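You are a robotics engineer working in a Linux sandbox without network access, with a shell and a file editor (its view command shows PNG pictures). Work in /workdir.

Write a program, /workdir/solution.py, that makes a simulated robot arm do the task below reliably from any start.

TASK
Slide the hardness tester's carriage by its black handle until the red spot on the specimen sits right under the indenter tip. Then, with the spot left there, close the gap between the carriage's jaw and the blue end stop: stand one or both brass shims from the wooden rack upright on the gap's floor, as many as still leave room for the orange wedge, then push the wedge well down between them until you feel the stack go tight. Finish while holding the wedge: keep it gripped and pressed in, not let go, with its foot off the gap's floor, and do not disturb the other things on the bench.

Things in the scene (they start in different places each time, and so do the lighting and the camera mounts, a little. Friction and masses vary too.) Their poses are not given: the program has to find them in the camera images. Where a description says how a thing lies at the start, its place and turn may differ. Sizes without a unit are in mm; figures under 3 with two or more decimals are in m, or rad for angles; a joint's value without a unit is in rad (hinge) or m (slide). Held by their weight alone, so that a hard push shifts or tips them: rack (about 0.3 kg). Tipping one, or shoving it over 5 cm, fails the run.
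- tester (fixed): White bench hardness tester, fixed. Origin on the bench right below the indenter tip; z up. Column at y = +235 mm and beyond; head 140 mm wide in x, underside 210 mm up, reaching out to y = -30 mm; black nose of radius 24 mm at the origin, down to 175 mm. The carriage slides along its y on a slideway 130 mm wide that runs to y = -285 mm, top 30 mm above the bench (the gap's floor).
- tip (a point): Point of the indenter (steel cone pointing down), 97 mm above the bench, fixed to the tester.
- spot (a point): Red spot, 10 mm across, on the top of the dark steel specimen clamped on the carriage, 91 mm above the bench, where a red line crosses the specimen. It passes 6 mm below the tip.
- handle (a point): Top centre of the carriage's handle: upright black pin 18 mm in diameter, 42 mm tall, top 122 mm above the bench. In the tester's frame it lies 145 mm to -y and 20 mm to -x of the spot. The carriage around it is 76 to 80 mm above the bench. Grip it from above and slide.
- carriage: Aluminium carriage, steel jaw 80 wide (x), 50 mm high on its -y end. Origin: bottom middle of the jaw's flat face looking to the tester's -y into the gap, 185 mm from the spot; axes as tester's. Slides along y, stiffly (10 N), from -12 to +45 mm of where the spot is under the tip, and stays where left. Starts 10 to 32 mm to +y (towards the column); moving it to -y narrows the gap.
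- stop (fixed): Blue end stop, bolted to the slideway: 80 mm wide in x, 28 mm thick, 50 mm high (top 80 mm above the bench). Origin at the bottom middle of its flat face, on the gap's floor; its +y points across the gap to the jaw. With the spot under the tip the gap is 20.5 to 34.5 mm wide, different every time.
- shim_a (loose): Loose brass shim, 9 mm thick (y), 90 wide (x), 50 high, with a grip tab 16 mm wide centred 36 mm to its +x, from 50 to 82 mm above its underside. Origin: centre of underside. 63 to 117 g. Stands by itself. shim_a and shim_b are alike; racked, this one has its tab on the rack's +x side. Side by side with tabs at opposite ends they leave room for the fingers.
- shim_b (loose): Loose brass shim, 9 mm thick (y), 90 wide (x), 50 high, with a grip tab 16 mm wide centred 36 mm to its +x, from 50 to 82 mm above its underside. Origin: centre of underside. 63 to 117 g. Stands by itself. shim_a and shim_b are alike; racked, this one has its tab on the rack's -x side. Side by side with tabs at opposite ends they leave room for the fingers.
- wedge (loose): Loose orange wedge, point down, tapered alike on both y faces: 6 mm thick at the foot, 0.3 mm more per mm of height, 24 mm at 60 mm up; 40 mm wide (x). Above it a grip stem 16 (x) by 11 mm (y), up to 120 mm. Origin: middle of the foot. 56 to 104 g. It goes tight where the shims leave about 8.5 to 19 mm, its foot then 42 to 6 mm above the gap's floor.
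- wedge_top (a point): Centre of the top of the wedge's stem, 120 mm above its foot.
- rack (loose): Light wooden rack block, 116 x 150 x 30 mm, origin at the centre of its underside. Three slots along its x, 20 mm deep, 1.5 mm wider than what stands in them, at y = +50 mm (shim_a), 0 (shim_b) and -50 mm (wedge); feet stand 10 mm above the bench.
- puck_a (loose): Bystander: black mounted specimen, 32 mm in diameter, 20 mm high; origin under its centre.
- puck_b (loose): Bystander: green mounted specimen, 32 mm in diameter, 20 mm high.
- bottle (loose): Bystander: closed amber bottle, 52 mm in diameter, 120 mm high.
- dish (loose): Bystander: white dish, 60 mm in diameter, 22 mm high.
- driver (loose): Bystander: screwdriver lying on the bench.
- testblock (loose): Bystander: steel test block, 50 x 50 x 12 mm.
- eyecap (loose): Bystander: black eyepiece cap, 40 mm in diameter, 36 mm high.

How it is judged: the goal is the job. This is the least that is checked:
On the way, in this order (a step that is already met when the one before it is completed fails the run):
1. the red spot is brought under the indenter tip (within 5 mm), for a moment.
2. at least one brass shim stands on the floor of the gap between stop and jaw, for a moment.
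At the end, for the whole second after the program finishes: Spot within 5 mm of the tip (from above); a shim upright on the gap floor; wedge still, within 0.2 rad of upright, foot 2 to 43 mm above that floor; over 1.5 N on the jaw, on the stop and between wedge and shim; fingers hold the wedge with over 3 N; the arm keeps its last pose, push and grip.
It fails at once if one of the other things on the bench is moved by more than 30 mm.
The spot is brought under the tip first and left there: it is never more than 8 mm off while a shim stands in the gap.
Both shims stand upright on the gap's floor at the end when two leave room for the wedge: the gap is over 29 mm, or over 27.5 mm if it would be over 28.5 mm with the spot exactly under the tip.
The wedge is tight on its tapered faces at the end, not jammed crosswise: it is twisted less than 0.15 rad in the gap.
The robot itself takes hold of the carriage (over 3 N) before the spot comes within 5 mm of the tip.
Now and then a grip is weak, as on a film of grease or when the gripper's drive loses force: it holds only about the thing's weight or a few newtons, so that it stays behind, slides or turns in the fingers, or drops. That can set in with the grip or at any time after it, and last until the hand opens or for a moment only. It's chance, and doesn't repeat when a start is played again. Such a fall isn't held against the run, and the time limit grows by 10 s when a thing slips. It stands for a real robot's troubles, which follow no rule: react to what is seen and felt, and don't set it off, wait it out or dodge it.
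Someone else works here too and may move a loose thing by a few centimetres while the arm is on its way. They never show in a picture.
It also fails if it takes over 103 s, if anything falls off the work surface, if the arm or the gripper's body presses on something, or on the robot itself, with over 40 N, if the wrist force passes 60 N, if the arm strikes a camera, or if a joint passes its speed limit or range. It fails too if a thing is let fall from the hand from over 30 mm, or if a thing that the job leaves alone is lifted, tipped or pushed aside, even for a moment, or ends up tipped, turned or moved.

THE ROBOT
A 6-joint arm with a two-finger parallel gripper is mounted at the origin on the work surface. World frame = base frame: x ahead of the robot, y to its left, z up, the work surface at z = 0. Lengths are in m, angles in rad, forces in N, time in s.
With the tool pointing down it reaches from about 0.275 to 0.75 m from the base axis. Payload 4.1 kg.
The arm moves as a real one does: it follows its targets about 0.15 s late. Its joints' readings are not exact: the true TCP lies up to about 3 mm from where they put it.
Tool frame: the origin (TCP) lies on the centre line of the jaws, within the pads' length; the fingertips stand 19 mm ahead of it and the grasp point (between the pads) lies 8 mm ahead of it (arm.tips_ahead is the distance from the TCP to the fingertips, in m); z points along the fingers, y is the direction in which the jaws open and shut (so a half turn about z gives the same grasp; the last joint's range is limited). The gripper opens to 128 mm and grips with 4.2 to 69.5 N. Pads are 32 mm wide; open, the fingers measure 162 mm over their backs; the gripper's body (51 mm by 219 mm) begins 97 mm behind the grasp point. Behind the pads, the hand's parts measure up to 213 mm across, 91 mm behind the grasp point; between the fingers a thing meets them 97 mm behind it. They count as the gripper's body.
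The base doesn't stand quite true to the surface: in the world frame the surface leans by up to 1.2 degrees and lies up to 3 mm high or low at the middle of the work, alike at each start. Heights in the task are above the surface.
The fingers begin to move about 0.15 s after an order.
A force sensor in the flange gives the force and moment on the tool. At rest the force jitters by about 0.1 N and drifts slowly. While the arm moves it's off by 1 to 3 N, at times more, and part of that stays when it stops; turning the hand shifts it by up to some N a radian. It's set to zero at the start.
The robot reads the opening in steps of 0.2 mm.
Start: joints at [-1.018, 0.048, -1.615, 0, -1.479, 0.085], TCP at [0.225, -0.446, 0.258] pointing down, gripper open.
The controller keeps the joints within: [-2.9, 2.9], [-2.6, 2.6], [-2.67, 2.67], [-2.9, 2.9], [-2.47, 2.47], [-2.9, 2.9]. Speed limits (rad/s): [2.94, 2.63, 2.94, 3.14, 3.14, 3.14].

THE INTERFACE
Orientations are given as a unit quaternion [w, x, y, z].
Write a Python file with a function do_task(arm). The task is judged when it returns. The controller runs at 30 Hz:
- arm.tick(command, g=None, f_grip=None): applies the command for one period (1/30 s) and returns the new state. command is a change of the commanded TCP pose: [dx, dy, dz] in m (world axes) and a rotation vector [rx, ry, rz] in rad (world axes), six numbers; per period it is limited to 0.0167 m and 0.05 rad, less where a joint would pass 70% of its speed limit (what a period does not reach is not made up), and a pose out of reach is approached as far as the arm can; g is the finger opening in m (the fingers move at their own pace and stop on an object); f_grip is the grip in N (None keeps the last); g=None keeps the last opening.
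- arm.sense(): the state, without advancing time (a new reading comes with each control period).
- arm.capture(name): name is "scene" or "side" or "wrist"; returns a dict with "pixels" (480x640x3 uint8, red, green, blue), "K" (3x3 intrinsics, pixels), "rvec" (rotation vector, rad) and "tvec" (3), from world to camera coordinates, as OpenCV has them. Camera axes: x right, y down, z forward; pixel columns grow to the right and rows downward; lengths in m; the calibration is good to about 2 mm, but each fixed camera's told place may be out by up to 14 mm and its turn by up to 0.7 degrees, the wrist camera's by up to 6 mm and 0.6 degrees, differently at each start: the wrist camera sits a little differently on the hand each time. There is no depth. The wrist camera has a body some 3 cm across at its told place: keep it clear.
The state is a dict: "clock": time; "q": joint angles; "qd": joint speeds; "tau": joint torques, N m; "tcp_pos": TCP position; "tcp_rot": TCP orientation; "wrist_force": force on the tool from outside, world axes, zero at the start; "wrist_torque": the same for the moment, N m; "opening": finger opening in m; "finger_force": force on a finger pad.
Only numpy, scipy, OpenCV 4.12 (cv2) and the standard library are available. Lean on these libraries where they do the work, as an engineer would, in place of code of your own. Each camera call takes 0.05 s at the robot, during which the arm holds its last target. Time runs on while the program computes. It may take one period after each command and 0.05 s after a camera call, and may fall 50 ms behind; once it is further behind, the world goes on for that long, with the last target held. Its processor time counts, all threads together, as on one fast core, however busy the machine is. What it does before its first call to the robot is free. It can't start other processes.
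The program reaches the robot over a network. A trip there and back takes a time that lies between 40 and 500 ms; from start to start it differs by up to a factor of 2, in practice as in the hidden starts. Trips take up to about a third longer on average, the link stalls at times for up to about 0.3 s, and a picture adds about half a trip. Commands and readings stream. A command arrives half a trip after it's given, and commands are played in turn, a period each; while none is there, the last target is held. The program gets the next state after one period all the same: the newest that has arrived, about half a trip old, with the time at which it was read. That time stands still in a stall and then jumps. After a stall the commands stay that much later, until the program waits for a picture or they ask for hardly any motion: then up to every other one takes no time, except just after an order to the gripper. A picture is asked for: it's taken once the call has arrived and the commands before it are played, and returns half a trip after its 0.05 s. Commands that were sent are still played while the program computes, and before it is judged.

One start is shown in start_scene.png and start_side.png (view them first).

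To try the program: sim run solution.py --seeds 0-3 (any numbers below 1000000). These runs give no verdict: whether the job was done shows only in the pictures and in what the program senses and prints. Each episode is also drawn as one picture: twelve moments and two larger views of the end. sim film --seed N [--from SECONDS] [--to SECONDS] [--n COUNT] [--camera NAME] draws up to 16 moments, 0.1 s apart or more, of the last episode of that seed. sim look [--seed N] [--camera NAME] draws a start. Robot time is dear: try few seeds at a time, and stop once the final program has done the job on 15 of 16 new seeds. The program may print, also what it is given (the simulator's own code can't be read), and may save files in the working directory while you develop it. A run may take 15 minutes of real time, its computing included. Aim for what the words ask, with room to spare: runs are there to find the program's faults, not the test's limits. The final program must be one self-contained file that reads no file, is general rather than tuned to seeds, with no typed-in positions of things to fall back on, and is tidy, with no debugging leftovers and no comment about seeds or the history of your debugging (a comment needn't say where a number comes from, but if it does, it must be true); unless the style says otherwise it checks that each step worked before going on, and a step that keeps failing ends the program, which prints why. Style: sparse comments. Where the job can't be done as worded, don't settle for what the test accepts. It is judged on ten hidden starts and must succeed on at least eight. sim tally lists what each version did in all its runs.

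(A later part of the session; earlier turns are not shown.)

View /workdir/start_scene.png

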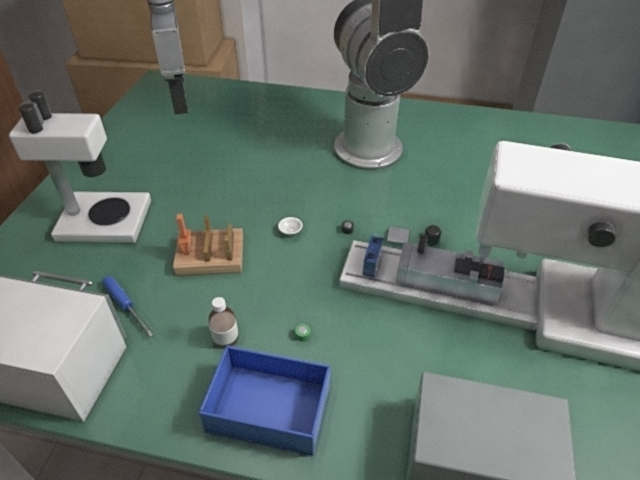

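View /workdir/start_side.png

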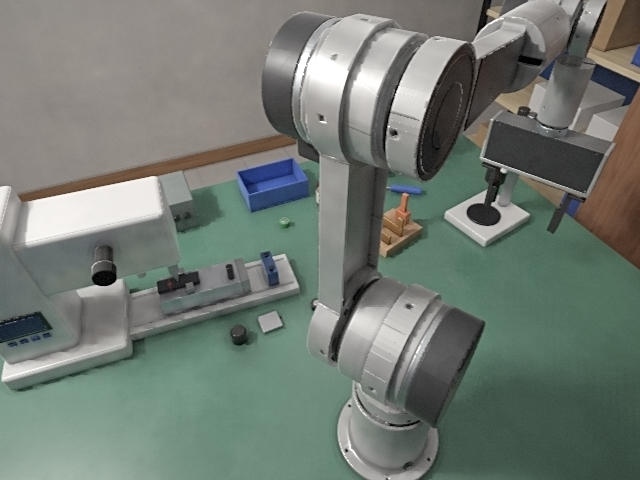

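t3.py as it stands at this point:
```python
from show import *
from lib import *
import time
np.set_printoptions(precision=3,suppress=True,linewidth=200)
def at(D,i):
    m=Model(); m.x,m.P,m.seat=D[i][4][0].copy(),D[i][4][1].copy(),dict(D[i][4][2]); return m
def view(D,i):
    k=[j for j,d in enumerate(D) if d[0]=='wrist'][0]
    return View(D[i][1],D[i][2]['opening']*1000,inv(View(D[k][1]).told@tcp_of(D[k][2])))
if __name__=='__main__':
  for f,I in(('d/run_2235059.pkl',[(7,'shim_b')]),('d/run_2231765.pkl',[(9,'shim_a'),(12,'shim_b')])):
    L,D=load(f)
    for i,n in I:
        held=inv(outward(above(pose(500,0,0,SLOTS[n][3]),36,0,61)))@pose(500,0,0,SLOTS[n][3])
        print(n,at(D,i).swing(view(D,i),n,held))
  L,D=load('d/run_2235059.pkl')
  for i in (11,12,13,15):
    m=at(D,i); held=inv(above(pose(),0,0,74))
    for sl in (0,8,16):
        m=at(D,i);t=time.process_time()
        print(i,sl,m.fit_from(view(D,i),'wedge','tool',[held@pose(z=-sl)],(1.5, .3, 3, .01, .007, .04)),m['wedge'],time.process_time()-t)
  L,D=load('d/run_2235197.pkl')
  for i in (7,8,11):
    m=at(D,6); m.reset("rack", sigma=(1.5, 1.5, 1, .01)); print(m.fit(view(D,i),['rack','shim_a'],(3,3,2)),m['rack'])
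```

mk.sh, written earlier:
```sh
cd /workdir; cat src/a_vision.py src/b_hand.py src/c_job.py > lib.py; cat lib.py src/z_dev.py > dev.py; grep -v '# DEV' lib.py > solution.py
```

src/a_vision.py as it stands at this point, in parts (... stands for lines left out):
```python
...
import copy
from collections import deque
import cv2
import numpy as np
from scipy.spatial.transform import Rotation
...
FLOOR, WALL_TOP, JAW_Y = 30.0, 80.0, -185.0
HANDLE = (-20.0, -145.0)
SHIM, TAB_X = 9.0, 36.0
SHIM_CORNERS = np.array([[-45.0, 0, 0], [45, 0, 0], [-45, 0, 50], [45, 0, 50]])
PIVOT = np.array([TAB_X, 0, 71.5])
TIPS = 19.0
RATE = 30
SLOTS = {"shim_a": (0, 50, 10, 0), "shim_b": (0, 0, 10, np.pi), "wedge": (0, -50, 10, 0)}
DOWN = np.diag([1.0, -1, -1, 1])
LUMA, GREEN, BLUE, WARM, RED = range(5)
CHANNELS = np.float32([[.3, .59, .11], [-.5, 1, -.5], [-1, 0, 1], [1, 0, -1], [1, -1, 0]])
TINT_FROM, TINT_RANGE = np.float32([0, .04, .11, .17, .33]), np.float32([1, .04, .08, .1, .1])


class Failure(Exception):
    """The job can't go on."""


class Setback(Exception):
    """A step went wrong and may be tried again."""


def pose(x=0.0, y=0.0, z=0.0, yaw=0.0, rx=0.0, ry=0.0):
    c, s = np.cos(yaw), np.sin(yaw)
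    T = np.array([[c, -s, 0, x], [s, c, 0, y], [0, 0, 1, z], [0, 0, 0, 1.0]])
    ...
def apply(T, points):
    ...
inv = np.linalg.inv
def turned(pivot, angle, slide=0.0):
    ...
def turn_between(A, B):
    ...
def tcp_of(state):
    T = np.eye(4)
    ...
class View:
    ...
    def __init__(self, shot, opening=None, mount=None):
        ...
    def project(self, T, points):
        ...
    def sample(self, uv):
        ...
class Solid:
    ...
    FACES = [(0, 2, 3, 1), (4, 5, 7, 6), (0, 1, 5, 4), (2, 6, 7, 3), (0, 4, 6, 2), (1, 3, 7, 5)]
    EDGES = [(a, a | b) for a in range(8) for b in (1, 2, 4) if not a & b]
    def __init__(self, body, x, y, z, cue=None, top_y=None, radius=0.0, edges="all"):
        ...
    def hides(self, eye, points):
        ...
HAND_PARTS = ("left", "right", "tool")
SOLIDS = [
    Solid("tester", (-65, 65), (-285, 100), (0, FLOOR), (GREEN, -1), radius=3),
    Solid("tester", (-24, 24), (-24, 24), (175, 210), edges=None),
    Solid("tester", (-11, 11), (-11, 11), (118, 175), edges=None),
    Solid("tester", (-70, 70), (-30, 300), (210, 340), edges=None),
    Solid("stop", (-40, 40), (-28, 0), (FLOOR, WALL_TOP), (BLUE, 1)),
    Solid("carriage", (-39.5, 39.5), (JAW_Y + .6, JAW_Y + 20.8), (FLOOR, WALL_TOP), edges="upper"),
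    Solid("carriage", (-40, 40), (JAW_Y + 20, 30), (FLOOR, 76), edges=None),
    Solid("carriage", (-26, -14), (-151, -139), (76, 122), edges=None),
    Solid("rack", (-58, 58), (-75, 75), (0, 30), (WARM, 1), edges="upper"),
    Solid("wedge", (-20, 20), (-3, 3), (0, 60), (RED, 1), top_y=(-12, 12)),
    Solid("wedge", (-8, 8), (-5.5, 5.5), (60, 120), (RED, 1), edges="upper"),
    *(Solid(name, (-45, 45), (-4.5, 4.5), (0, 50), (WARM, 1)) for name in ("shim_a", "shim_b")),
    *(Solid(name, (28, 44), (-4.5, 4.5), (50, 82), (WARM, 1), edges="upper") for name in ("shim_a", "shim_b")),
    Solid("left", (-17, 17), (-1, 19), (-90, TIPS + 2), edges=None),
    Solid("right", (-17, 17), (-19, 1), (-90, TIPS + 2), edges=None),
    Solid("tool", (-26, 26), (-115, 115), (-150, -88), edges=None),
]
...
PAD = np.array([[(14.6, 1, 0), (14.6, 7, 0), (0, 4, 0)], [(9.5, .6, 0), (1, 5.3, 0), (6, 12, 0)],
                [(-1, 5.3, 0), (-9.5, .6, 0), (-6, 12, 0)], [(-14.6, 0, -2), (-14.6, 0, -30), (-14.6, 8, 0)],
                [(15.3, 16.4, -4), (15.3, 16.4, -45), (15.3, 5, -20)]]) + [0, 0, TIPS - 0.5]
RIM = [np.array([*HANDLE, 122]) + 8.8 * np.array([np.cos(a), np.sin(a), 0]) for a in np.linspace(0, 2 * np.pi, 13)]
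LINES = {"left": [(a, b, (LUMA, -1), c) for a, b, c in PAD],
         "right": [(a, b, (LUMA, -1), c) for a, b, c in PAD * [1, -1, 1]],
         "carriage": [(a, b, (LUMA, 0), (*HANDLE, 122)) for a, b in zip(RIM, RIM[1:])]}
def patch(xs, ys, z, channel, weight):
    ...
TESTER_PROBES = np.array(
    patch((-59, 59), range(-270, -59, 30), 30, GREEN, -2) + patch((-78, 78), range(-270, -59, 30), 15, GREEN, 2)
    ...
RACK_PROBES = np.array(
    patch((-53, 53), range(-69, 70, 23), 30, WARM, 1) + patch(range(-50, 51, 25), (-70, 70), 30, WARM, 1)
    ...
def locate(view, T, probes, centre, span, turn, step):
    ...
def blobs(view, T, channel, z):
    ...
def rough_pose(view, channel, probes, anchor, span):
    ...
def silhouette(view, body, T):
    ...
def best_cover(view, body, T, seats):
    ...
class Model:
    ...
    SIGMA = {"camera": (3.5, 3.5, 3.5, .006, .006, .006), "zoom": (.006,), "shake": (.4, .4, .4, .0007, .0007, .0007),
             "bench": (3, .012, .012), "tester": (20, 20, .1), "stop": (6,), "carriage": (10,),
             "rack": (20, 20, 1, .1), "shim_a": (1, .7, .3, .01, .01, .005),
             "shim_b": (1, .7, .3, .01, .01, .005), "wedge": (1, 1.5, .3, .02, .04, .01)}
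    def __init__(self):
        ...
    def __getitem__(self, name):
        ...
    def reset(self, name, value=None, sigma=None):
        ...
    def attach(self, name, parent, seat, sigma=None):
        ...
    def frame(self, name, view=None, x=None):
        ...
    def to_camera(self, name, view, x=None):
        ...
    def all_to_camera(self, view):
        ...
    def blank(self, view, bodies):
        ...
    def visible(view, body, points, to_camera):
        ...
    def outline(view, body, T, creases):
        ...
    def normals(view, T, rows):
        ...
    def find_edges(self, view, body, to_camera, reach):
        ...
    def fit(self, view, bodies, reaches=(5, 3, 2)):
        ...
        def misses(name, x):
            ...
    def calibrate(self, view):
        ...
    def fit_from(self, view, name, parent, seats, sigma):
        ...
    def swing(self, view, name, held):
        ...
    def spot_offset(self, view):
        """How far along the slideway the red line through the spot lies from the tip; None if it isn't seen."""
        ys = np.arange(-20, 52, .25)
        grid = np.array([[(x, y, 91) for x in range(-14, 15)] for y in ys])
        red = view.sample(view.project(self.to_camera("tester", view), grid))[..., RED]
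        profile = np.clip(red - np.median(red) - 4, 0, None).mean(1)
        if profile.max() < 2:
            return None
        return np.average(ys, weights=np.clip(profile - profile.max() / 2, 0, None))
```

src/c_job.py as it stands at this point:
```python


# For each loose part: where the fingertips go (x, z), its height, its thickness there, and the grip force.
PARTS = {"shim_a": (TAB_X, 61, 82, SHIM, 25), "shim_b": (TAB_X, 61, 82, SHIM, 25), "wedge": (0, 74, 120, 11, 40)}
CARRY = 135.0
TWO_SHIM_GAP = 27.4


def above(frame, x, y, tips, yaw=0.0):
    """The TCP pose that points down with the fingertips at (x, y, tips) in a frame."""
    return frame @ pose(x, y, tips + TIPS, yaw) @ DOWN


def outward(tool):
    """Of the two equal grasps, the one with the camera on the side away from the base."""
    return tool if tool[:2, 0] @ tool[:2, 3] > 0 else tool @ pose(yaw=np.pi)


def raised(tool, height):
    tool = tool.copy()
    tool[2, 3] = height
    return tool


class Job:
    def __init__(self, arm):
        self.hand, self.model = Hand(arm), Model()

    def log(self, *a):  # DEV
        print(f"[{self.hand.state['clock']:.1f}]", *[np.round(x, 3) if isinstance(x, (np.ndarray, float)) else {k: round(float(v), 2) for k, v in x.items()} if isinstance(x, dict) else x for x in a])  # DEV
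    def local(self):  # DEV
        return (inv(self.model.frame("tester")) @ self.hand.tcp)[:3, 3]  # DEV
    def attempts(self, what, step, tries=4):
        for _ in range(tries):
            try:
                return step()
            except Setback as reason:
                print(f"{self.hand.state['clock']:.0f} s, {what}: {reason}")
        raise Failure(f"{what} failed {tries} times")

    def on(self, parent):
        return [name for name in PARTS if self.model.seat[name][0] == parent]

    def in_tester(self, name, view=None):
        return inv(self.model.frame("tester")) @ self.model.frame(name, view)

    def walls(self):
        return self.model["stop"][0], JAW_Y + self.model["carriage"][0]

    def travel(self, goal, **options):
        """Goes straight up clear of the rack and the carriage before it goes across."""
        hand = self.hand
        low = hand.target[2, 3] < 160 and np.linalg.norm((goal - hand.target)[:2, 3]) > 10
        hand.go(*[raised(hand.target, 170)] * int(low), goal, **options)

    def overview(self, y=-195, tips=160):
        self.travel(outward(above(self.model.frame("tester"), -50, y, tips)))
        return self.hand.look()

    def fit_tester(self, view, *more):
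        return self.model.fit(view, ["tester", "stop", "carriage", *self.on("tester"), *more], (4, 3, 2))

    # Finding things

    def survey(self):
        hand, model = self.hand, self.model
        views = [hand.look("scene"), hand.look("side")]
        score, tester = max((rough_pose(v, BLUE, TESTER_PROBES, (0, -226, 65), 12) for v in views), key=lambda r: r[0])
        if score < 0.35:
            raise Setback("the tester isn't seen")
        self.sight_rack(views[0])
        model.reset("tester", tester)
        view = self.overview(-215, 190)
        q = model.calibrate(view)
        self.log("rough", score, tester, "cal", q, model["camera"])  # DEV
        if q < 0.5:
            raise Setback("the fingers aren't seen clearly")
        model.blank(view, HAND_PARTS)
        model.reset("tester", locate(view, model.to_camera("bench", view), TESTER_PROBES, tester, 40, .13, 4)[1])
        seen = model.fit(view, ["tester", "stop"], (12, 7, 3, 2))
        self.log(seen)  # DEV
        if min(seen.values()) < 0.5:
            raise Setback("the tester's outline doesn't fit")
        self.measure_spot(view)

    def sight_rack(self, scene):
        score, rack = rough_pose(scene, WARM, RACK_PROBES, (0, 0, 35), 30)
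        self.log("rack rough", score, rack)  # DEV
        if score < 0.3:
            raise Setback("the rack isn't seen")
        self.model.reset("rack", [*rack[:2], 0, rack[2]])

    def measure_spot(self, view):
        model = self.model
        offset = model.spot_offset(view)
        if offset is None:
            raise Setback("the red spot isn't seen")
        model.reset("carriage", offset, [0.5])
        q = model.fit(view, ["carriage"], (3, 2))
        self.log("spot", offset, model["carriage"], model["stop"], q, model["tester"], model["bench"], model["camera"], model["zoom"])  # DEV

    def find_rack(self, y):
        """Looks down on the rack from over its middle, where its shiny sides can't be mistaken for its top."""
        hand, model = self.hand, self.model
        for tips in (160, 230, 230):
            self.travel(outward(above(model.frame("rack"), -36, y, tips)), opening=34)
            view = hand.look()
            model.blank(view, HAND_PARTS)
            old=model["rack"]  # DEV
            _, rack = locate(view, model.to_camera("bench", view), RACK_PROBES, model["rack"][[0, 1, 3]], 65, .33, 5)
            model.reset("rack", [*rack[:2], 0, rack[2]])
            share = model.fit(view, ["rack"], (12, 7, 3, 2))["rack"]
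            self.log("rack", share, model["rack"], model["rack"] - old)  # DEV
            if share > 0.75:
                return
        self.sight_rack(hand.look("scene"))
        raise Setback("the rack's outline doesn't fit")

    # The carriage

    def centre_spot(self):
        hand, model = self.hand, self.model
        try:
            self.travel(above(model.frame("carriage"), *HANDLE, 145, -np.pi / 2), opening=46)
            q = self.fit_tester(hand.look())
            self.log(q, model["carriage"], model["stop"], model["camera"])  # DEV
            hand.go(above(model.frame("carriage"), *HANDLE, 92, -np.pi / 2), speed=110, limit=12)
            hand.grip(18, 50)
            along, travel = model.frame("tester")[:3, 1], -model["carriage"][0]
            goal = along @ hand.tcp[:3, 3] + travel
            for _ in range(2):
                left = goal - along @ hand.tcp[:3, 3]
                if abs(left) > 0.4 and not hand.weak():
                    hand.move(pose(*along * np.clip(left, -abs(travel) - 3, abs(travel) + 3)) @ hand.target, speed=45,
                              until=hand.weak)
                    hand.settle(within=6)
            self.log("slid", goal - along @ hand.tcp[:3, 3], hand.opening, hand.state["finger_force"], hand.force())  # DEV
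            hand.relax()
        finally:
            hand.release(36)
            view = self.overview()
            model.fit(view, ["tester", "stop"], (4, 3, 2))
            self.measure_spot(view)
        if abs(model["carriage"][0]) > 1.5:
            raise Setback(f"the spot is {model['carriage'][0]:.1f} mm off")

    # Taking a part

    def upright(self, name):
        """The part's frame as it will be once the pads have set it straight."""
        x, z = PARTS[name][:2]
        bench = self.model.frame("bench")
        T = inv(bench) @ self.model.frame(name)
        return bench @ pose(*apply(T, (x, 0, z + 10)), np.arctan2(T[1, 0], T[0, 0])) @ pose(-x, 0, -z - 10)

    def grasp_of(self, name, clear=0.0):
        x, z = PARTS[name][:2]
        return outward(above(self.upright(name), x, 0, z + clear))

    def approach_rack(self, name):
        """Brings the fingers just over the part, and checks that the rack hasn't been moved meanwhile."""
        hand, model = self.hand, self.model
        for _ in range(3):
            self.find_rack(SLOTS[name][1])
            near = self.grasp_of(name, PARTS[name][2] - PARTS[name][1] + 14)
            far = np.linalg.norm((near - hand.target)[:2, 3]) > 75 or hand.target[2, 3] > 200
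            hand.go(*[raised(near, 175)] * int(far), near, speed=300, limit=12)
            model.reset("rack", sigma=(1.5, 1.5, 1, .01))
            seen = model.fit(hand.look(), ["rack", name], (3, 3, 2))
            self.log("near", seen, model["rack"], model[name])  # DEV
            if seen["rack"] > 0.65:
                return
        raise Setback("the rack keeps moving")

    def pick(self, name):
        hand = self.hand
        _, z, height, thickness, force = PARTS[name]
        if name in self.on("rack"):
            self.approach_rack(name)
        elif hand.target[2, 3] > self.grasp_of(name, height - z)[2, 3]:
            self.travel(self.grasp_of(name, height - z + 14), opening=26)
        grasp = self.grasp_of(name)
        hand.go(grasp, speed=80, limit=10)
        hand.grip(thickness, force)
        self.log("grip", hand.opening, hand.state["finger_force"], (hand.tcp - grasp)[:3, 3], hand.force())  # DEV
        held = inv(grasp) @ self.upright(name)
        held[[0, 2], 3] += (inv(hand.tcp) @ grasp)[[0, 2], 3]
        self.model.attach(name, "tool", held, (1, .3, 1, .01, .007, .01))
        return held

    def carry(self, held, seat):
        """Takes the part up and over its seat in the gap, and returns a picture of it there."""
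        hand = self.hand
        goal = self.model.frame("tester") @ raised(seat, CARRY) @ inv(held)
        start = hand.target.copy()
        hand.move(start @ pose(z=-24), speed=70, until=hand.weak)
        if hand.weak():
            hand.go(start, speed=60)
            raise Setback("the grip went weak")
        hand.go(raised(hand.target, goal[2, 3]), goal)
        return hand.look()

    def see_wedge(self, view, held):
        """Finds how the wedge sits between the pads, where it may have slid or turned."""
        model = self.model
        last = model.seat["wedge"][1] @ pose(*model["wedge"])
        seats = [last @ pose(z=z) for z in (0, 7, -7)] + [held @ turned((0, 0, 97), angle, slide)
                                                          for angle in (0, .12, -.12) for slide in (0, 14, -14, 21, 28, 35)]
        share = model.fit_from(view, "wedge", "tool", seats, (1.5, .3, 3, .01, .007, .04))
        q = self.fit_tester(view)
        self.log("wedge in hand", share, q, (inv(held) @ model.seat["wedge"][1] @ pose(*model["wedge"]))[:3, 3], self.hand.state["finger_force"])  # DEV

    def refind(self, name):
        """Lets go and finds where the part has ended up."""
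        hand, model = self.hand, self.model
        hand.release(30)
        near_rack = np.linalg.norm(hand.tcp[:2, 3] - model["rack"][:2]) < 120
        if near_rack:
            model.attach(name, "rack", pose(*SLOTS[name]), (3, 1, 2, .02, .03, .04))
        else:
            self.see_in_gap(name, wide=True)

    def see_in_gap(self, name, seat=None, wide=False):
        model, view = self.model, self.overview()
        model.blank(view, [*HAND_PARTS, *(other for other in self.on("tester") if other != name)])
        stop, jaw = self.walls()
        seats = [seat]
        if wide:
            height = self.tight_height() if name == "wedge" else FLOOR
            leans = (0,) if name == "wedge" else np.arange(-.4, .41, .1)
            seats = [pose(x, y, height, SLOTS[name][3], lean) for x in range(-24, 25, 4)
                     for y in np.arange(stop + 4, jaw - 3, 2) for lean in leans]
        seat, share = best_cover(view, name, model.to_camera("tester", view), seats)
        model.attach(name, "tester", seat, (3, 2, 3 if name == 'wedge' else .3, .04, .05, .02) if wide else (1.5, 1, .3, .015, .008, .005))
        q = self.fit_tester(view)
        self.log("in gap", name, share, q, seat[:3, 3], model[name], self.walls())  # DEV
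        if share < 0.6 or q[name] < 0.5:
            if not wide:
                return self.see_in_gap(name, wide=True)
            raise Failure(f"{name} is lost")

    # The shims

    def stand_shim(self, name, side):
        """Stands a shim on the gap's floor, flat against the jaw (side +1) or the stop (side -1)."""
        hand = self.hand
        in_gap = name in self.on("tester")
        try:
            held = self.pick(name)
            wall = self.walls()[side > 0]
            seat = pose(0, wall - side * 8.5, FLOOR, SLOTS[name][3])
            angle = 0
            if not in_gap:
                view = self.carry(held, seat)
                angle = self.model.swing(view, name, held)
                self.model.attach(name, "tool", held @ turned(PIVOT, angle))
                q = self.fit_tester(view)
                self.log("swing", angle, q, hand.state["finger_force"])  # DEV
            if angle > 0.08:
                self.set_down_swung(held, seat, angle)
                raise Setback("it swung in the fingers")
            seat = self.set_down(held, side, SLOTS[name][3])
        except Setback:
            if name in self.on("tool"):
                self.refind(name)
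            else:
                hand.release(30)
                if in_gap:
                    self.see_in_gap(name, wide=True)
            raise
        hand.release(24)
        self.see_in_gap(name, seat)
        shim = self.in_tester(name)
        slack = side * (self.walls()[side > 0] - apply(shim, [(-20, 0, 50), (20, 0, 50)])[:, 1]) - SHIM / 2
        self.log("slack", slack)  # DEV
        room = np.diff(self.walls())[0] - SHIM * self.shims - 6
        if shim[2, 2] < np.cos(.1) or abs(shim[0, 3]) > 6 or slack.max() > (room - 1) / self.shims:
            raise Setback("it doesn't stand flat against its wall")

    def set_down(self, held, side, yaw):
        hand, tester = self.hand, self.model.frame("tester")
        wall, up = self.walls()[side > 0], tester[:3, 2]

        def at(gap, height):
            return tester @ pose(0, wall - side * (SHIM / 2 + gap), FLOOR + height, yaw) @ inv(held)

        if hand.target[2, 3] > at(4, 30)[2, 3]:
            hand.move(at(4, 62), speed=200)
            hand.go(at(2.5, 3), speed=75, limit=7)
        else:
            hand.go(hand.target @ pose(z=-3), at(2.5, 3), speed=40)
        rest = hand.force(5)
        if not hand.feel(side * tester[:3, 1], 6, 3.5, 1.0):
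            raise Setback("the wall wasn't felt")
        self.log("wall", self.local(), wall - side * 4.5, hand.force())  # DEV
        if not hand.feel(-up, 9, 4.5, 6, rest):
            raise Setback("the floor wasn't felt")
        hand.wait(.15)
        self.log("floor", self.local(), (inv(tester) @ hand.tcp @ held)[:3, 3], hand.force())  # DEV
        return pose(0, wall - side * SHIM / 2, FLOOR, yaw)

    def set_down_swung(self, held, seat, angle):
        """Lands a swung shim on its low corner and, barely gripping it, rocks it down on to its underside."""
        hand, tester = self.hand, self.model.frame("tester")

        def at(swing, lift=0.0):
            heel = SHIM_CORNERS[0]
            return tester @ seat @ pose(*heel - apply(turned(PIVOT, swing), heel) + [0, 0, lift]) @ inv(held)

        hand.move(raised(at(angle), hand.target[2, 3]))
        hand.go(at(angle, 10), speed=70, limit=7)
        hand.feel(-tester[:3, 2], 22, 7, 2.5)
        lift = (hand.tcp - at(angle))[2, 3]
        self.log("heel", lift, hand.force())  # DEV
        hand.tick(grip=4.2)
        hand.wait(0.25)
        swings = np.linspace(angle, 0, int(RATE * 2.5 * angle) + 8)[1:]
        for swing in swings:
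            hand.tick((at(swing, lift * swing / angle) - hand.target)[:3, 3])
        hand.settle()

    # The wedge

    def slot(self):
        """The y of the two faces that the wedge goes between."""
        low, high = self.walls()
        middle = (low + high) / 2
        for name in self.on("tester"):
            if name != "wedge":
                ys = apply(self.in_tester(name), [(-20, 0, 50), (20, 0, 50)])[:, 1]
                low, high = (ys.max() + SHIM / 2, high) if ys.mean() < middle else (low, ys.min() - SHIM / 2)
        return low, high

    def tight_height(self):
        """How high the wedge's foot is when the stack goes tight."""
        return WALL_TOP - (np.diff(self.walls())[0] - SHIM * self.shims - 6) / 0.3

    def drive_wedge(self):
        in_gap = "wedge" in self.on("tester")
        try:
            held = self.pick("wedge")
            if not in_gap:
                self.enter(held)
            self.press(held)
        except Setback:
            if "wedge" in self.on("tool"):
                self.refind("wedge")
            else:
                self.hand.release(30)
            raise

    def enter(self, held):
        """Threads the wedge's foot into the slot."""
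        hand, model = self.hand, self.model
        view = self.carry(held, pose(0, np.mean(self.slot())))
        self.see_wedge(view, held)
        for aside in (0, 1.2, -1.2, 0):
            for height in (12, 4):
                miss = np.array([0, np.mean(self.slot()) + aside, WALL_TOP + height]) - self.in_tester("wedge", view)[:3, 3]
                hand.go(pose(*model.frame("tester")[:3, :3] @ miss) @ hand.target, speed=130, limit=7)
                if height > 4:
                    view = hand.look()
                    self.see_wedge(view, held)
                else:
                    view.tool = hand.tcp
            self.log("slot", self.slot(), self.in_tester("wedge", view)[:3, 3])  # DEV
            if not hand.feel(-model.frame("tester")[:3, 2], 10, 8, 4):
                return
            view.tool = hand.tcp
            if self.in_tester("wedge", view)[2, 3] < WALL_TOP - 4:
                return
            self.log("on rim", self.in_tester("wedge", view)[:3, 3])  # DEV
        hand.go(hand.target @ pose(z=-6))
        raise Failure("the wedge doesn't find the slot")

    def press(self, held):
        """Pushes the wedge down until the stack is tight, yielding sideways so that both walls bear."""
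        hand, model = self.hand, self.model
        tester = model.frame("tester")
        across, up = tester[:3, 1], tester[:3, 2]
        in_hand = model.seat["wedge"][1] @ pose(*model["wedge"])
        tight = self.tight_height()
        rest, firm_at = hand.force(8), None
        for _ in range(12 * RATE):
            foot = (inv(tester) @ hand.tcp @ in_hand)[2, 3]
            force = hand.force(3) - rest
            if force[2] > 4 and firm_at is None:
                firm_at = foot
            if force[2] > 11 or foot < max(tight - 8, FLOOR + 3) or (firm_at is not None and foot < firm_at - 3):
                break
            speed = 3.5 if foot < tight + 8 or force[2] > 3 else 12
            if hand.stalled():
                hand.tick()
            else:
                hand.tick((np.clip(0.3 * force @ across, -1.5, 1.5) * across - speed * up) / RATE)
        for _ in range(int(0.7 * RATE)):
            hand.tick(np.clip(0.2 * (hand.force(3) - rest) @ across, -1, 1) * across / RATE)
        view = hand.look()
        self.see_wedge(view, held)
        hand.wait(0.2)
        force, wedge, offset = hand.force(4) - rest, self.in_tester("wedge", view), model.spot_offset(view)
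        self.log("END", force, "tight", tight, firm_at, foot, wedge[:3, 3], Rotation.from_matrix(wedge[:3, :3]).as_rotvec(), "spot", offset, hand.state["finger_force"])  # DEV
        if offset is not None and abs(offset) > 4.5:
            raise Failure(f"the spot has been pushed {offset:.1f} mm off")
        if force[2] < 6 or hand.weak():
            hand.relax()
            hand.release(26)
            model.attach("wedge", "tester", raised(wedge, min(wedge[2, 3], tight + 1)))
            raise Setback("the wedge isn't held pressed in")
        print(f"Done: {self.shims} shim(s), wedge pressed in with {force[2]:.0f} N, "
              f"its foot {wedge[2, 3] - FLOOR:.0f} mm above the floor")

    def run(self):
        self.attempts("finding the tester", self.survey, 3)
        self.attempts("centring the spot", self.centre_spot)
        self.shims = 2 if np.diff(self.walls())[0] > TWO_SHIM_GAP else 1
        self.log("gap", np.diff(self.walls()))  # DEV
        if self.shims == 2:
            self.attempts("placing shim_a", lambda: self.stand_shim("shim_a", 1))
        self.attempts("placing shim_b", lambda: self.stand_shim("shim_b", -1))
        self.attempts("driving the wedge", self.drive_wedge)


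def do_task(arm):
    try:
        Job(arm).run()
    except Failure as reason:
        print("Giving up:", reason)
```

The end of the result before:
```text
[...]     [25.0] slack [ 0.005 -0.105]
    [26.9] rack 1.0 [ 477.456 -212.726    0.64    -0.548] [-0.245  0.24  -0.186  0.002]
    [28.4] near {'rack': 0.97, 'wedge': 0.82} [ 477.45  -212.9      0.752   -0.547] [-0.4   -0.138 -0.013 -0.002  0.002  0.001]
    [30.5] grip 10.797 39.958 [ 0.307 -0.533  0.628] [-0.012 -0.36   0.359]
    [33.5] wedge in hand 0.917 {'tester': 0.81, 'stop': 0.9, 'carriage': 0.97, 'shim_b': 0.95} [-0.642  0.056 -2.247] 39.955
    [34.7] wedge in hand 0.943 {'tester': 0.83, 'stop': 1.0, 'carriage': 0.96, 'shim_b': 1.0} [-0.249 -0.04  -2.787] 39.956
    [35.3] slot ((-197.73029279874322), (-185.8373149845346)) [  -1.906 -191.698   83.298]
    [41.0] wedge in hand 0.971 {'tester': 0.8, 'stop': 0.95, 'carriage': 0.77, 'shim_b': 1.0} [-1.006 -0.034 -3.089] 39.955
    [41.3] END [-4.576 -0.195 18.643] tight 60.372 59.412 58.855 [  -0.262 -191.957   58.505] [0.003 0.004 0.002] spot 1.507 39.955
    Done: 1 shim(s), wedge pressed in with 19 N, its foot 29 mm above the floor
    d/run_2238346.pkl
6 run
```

```bash
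cd /workdir; cat > t4.py <<'E'
from t3 import *
R=[]
for f in ('d/run_2237961.pkl','d/run_2237982.pkl','d/run_2238428.pkl'):
    L,D=load(f); m=at(D,2); v=view(D,2)
    ys = np.arange(-20, 52, .25)
    grid = np.array([[(x, y, 91) for x in range(-14, 15)] for y in ys])
    red = v.sample(v.project(m.to_camera("tester", v), grid))[..., RED]
    print(np.clip(red - np.median(red) - 4, 0, None).mean(1)[::8])
    R.append(cv2.resize(D[2][1]['pixels'][110:260,0:240,::-1],None,fx=3,fy=3,interpolation=cv2.INTER_CUBIC))
L,D=load('d/run_2238456.pkl')
R.append(cv2.resize(D[0][1]['pixels'][50:350,:480,::-1],(720,450)))
I=[d for d in D if 39<d[2]['clock']<42]
R+=[cv2.resize(d[1]['pixels'][:400,:,::-1],(720,450)) for d in I]
cv2.imwrite('m.png',np.vstack([np.hstack(R[:3]),np.hstack(R[3:6])]))
E
python3 t4.py; grep -A6 -E "^seed [47]:" o.txt | cut -c1-200;  sim film --seed 8 --from 38 --to 45 --n 8 --camera scene
```

View /workdir/m.png

```text
[0.    0.    0.    0.    0.    0.    0.    0.    0.    0.    0.    0.    0.    0.    0.    0.015 0.082 0.082 0.036 0.006 0.    0.    0.    0.067 0.637 0.394 0.    0.    0.    0.    0.    0.    0.
 0.    0.    0.   ]
[0.    0.    0.    0.    0.    0.    0.    0.    0.    0.    0.    0.    0.    0.    0.    0.    0.    0.    0.    0.    0.    0.    0.234 1.574 1.505 0.127 0.    0.    0.    0.    0.    0.    0.
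 0.    0.    0.   ]
[ 0.     0.     0.     0.     0.     0.     0.     0.     0.     0.     0.     0.     0.     0.     0.     1.23   8.656 11.313  3.647  0.     0.     0.     0.     0.     0.     0.     0.     0.
  0.     0.     0.     0.     0.     0.     0.     0.   ]
seed 4: ran (6.98 s, 0.8 s of it while the program computed)
  peaks (forces smoothed over 0.04 s; joint_speed as a share of its limit): {'wrist_N': 1.07, 'joint_speed': 0.42}
  printed:
    [0.3] rack rough 0.543 [ 628.886 -248.174   -0.008]
    [3.0] rough 0.69 [509.519 322.995  -0.075] cal 0.875 [ 0.254 -2.854  2.651 -0.006 -0.003 -0.002]
    [3.0] {'tester': 0.92, 'stop': 0.93}
    3 s, finding the tester: the red spot isn't seen
--
seed 7: ran (6.99 s, 0.84 s of it while the program computed)
  peaks (forces smoothed over 0.04 s; joint_speed as a share of its limit): {'wrist_N': 3.33, 'joint_speed': 0.42}
  printed:
    [0.3] rack rough 0.609 [ 550.368 -182.517   -0.075]
    [3.0] rough 0.622 [506.292 286.95   -0.075] cal 0.68 [-1.327  0.109 -2.45  -0.005 -0.005 -0.   ]
    [3.0] {'tester': 0.93, 'stop': 0.75}
    3 s, finding the tester: the red spot isn't seen
picture: /workdir/pics/part_2_8.png
```

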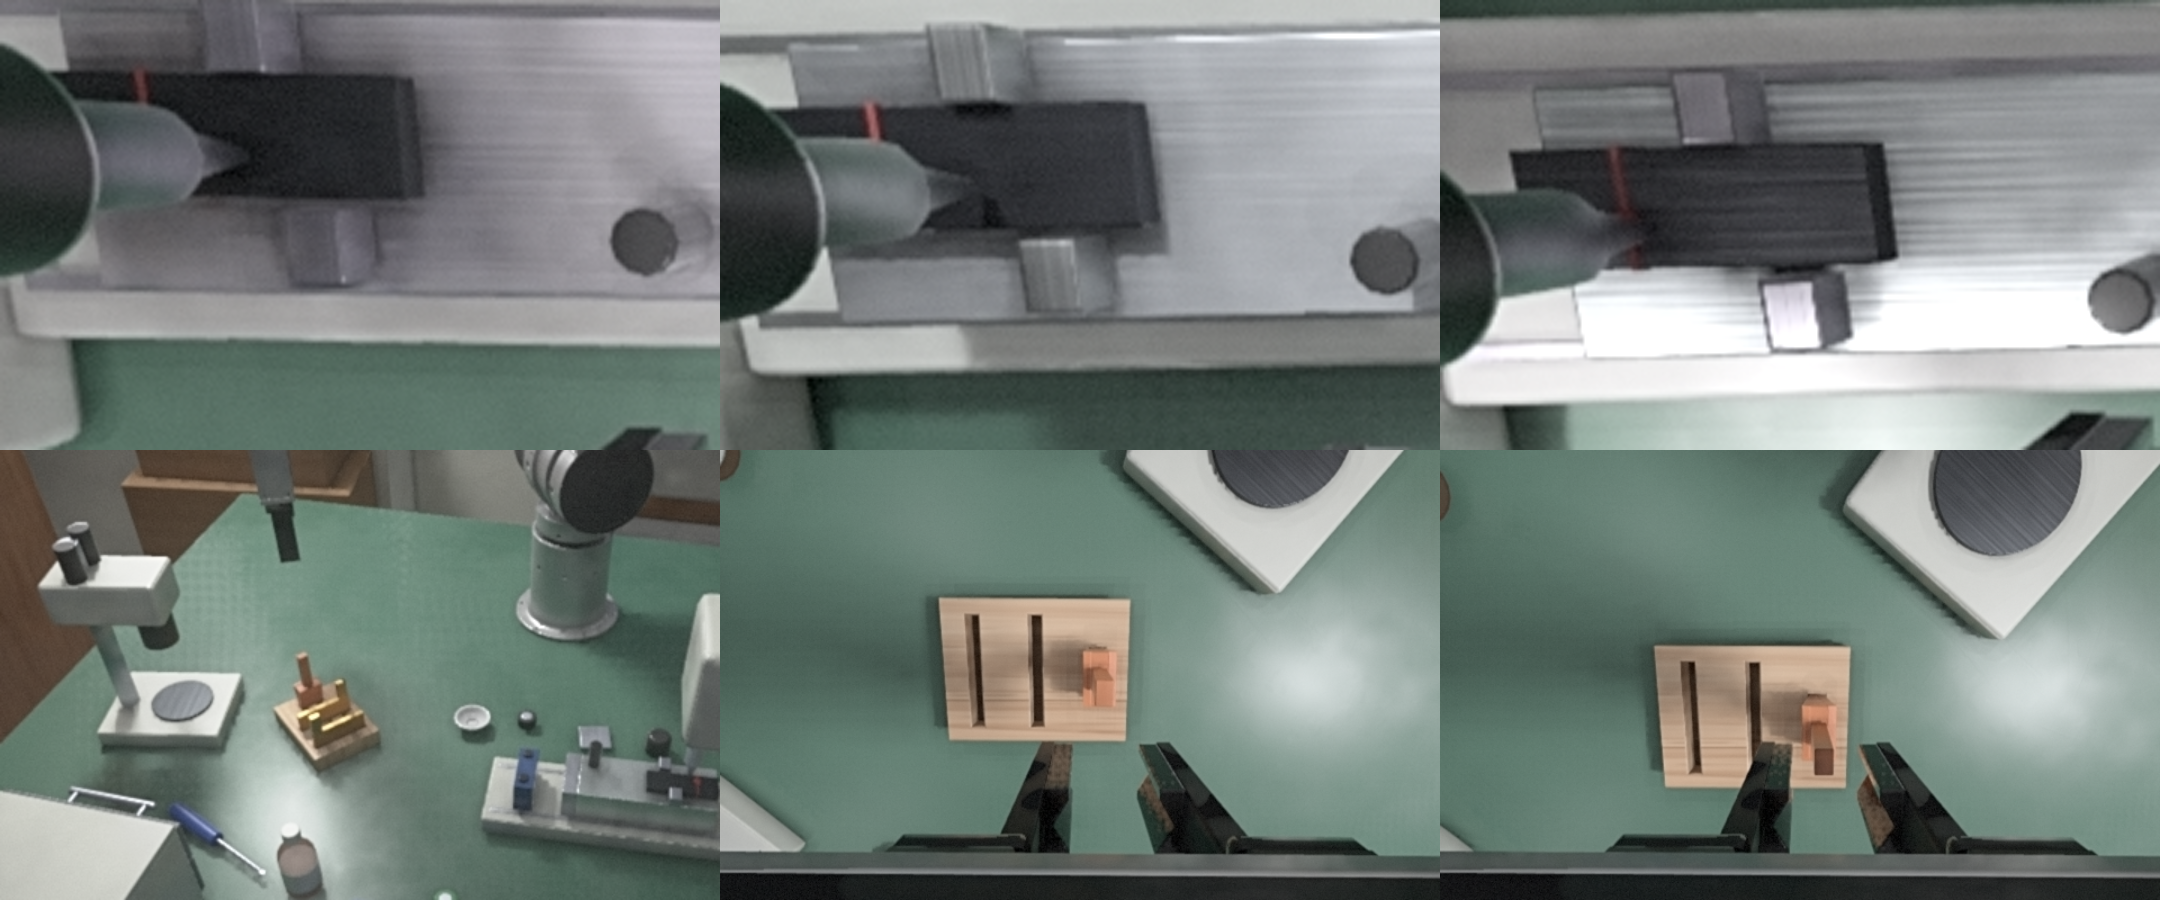

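```bash
cd /workdir; python3 - <<'E'
s=open('src/a_vision.py').read()
s=s.replace("for x in range(-14, 15)]","for x in range(-12, 22)]").replace("np.clip(red - np.median(red) - 4, 0, None).mean(1)","np.sort(red - np.median(red), 1)[:, -8:].mean(1)").replace("if profile.max() < 2:","if profile.max() < 8:")
s=s.replace('''class Setback(''','''class Lost(Failure):
    """A part has fallen where it can't be picked up."""


class Setback(''')
open('src/a_vision.py','w').write(s)
s=open('src/c_job.py').read()
s=s.replace('''        view = self.overview(-215, 190)
        q = model.calibrate(view)
        self.log("rough", score, tester, "cal", q, model["camera"])  # DEV
        if q < 0.5:
            raise Setback("the fingers aren't seen clearly")
''','''        q = model.calibrate(hand.look())
        self.log("rough", score, tester, "cal", q, model["camera"])  # DEV
        view = self.overview(-215, 190)
        if q < 0.5:
            raise Setback("the fingers aren't seen clearly")
''')
s=s.replace("def overview(self, y=-195, tips=160):","def overview(self, y=-195, tips=160):").replace('"tester"), -50, y, tips','"tester"), -45, y, tips')
open('src/c_job.py','w').write(s)
E
sh mk.sh; cat >> t4.py <<'E'
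for f in sorted(glob.glob('d/run_223[6-9]*.pkl')):
    L,D=load(f)
    print([ (round(at(D,i).spot_offset(view(D,i)) or -99,2), at(D,i)['carriage']) for i in (2,4,len(D)-1) if D[i][4]])
E
python3 t4.py | tail -9
cat > inj_swing.py <<'E'

_pick = Job.pick
_todo = {'shim_a': .55, 'shim_b': .35}
def _p(self, name):
    th = _todo.pop(name, None)
    if th is None: return _pick(self, name)
    hand = self.hand
    self.approach_rack(name)
    grasp = self.grasp_of(name); U = self.upright(name); held = inv(grasp) @ U
    g2 = U @ inv(turned(PIVOT, th)) @ inv(held)
    hand.go(pose(z=4) @ g2, speed=80); hand.grip(9, 25)
    hand.go(pose(z=70) @ g2, speed=150); hand.go(pose(z=70) @ grasp)
    self.model.attach(name, "tool", held, (1, .3, 1, .01, .007, .01)); print('INJECT', th)
    return held
Job.pick = _p
E
cat dev.py inj_swing.py > dev2.py; sim run dev2.py --seeds 4 | sed 's/np.float64//g' | cut -c1-210
```

```text
[(np.float64(22.75), array([21.744])), (np.float64(0.94), array([-0.086])), (np.float64(1.39), array([-0.752]))]
[(np.float64(18.34), array([16.851])), (np.float64(1.59), array([0.044])), (np.float64(1.59), array([-0.806]))]
[(np.float64(22.17), array([21.702])), (np.float64(0.28), array([-0.011])), (np.float64(0.84), array([-0.315]))]
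[(np.float64(28.46), array([21.])), (np.float64(28.47), array([21.]))]
[(np.float64(26.83), array([21.])), (np.float64(27.06), array([21.]))]
[(np.float64(13.95), array([11.866])), (np.float64(1.54), array([0.269])), (np.float64(1.29), array([-0.888]))]
[(np.float64(13.51), array([11.834])), (np.float64(1.17), array([-0.184])), (np.float64(0.96), array([-1.367]))]
[(np.float64(12.01), array([12.133])), (np.float64(0.06), array([0.012])), (np.float64(0.82), array([-0.258]))]
[(np.float64(24.69), array([24.851])), (np.float64(-0.33), array([-0.275])), (np.float64(0.32), array([-0.597]))]
seed 4: ran (45.85 s, 0.53 s of it while the program computed)
  peaks (forces smoothed over 0.04 s; joint_speed as a share of its limit): {'wrist_N': 13.21, 'joint_speed': 0.74}
  printed:
    [0.3] rack rough 0.543 [ 628.886 -248.174   -0.008]
    [0.6] rough 0.69 [509.519 322.995  -0.075] cal 0.913 [ 0.004 -3.213  3.091 -0.005 -0.004 -0.   ]
    [3.1] {'tester': 0.92, 'stop': 0.9}
    [3.1] spot 28.117 [28.217] [-214.651] {'carriage': 0.93} [526.102 316.46   -0.096] [-0.322 -0.002  0.004] [-0.053 -3.366  3.615 -0.005 -0.005  0.   ] [0.001]
    [5.7] {'tester': 0.96, 'stop': 0.7, 'carriage': 0.98} [28.48] [-214.292] [ 0.953 -2.668  3.576 -0.005 -0.001 -0.005]
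    [9.0] slid -0.566 17.019 49.992 [ 4.728  9.961 -4.999]
    [12.2] spot -0.179 [-0.037] [-214.348] {'carriage': 0.93} [525.185 315.545  -0.095] [-0.977 -0.006  0.009] [ 0.907 -2.708  3.822 -0.005 -0.001 -0.005] [0.004]
    [12.2] gap [29.311]
    [14.2] rack 0.984 [ 634.722 -242.111    0.768    0.006] [5.836 6.063 0.768 0.014]
    [15.9] near {'rack': 0.84, 'shim_a': 0.61} [ 634.641 -242.241    1.364   -0.003] [-0.068  0.125 -0.002  0.008 -0.004 -0.   ]
    20 s, placing shim_a: it slipped out of the fingers
    [22.2] rack 0.94 [ 635.403 -242.837    0.76     0.009] [ 0.763 -0.596 -0.604  0.012]
    [24.6] near {'rack': 0.84, 'shim_a': 0.7} [ 634.474 -243.195    1.11     0.009] [ 0.161  0.128 -0.011  0.007 -0.003  0.001]
    28 s, placing shim_a: the fingers closed to 1 mm, not 9
    [30.6] rack 0.941 [ 635.171 -242.855    0.366    0.01 ] [ 0.696  0.339 -0.744  0.001]
    [32.9] near {'rack': 0.88, 'shim_a': 0.7} [ 634.473 -243.262    0.759    0.01 ] [ 0.344  0.133 -0.014  0.007 -0.002  0.001]
    36 s, placing shim_a: the fingers closed to 1 mm, not 9
    [38.8] rack 0.941 [ 635.189 -242.884    0.215    0.01 ] [ 0.716  0.377 -0.544  0.   ]
    [41.2] near {'rack': 0.88, 'shim_a': 0.7} [ 634.591 -243.266    0.676    0.011] [ 0.352  0.124 -0.005  0.008 -0.002  0.001]
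    44 s, placing shim_a: the fingers closed to 1 mm, not 9
    Giving up: placing shim_a failed 4 times
    WEAK at 18.7, 0.20 after grip, f=7.9 open=9.0
    d/run_2239476.pkl
seed 4 drawn, picture: /workdir/pics/film_17_4.png
1 run
```

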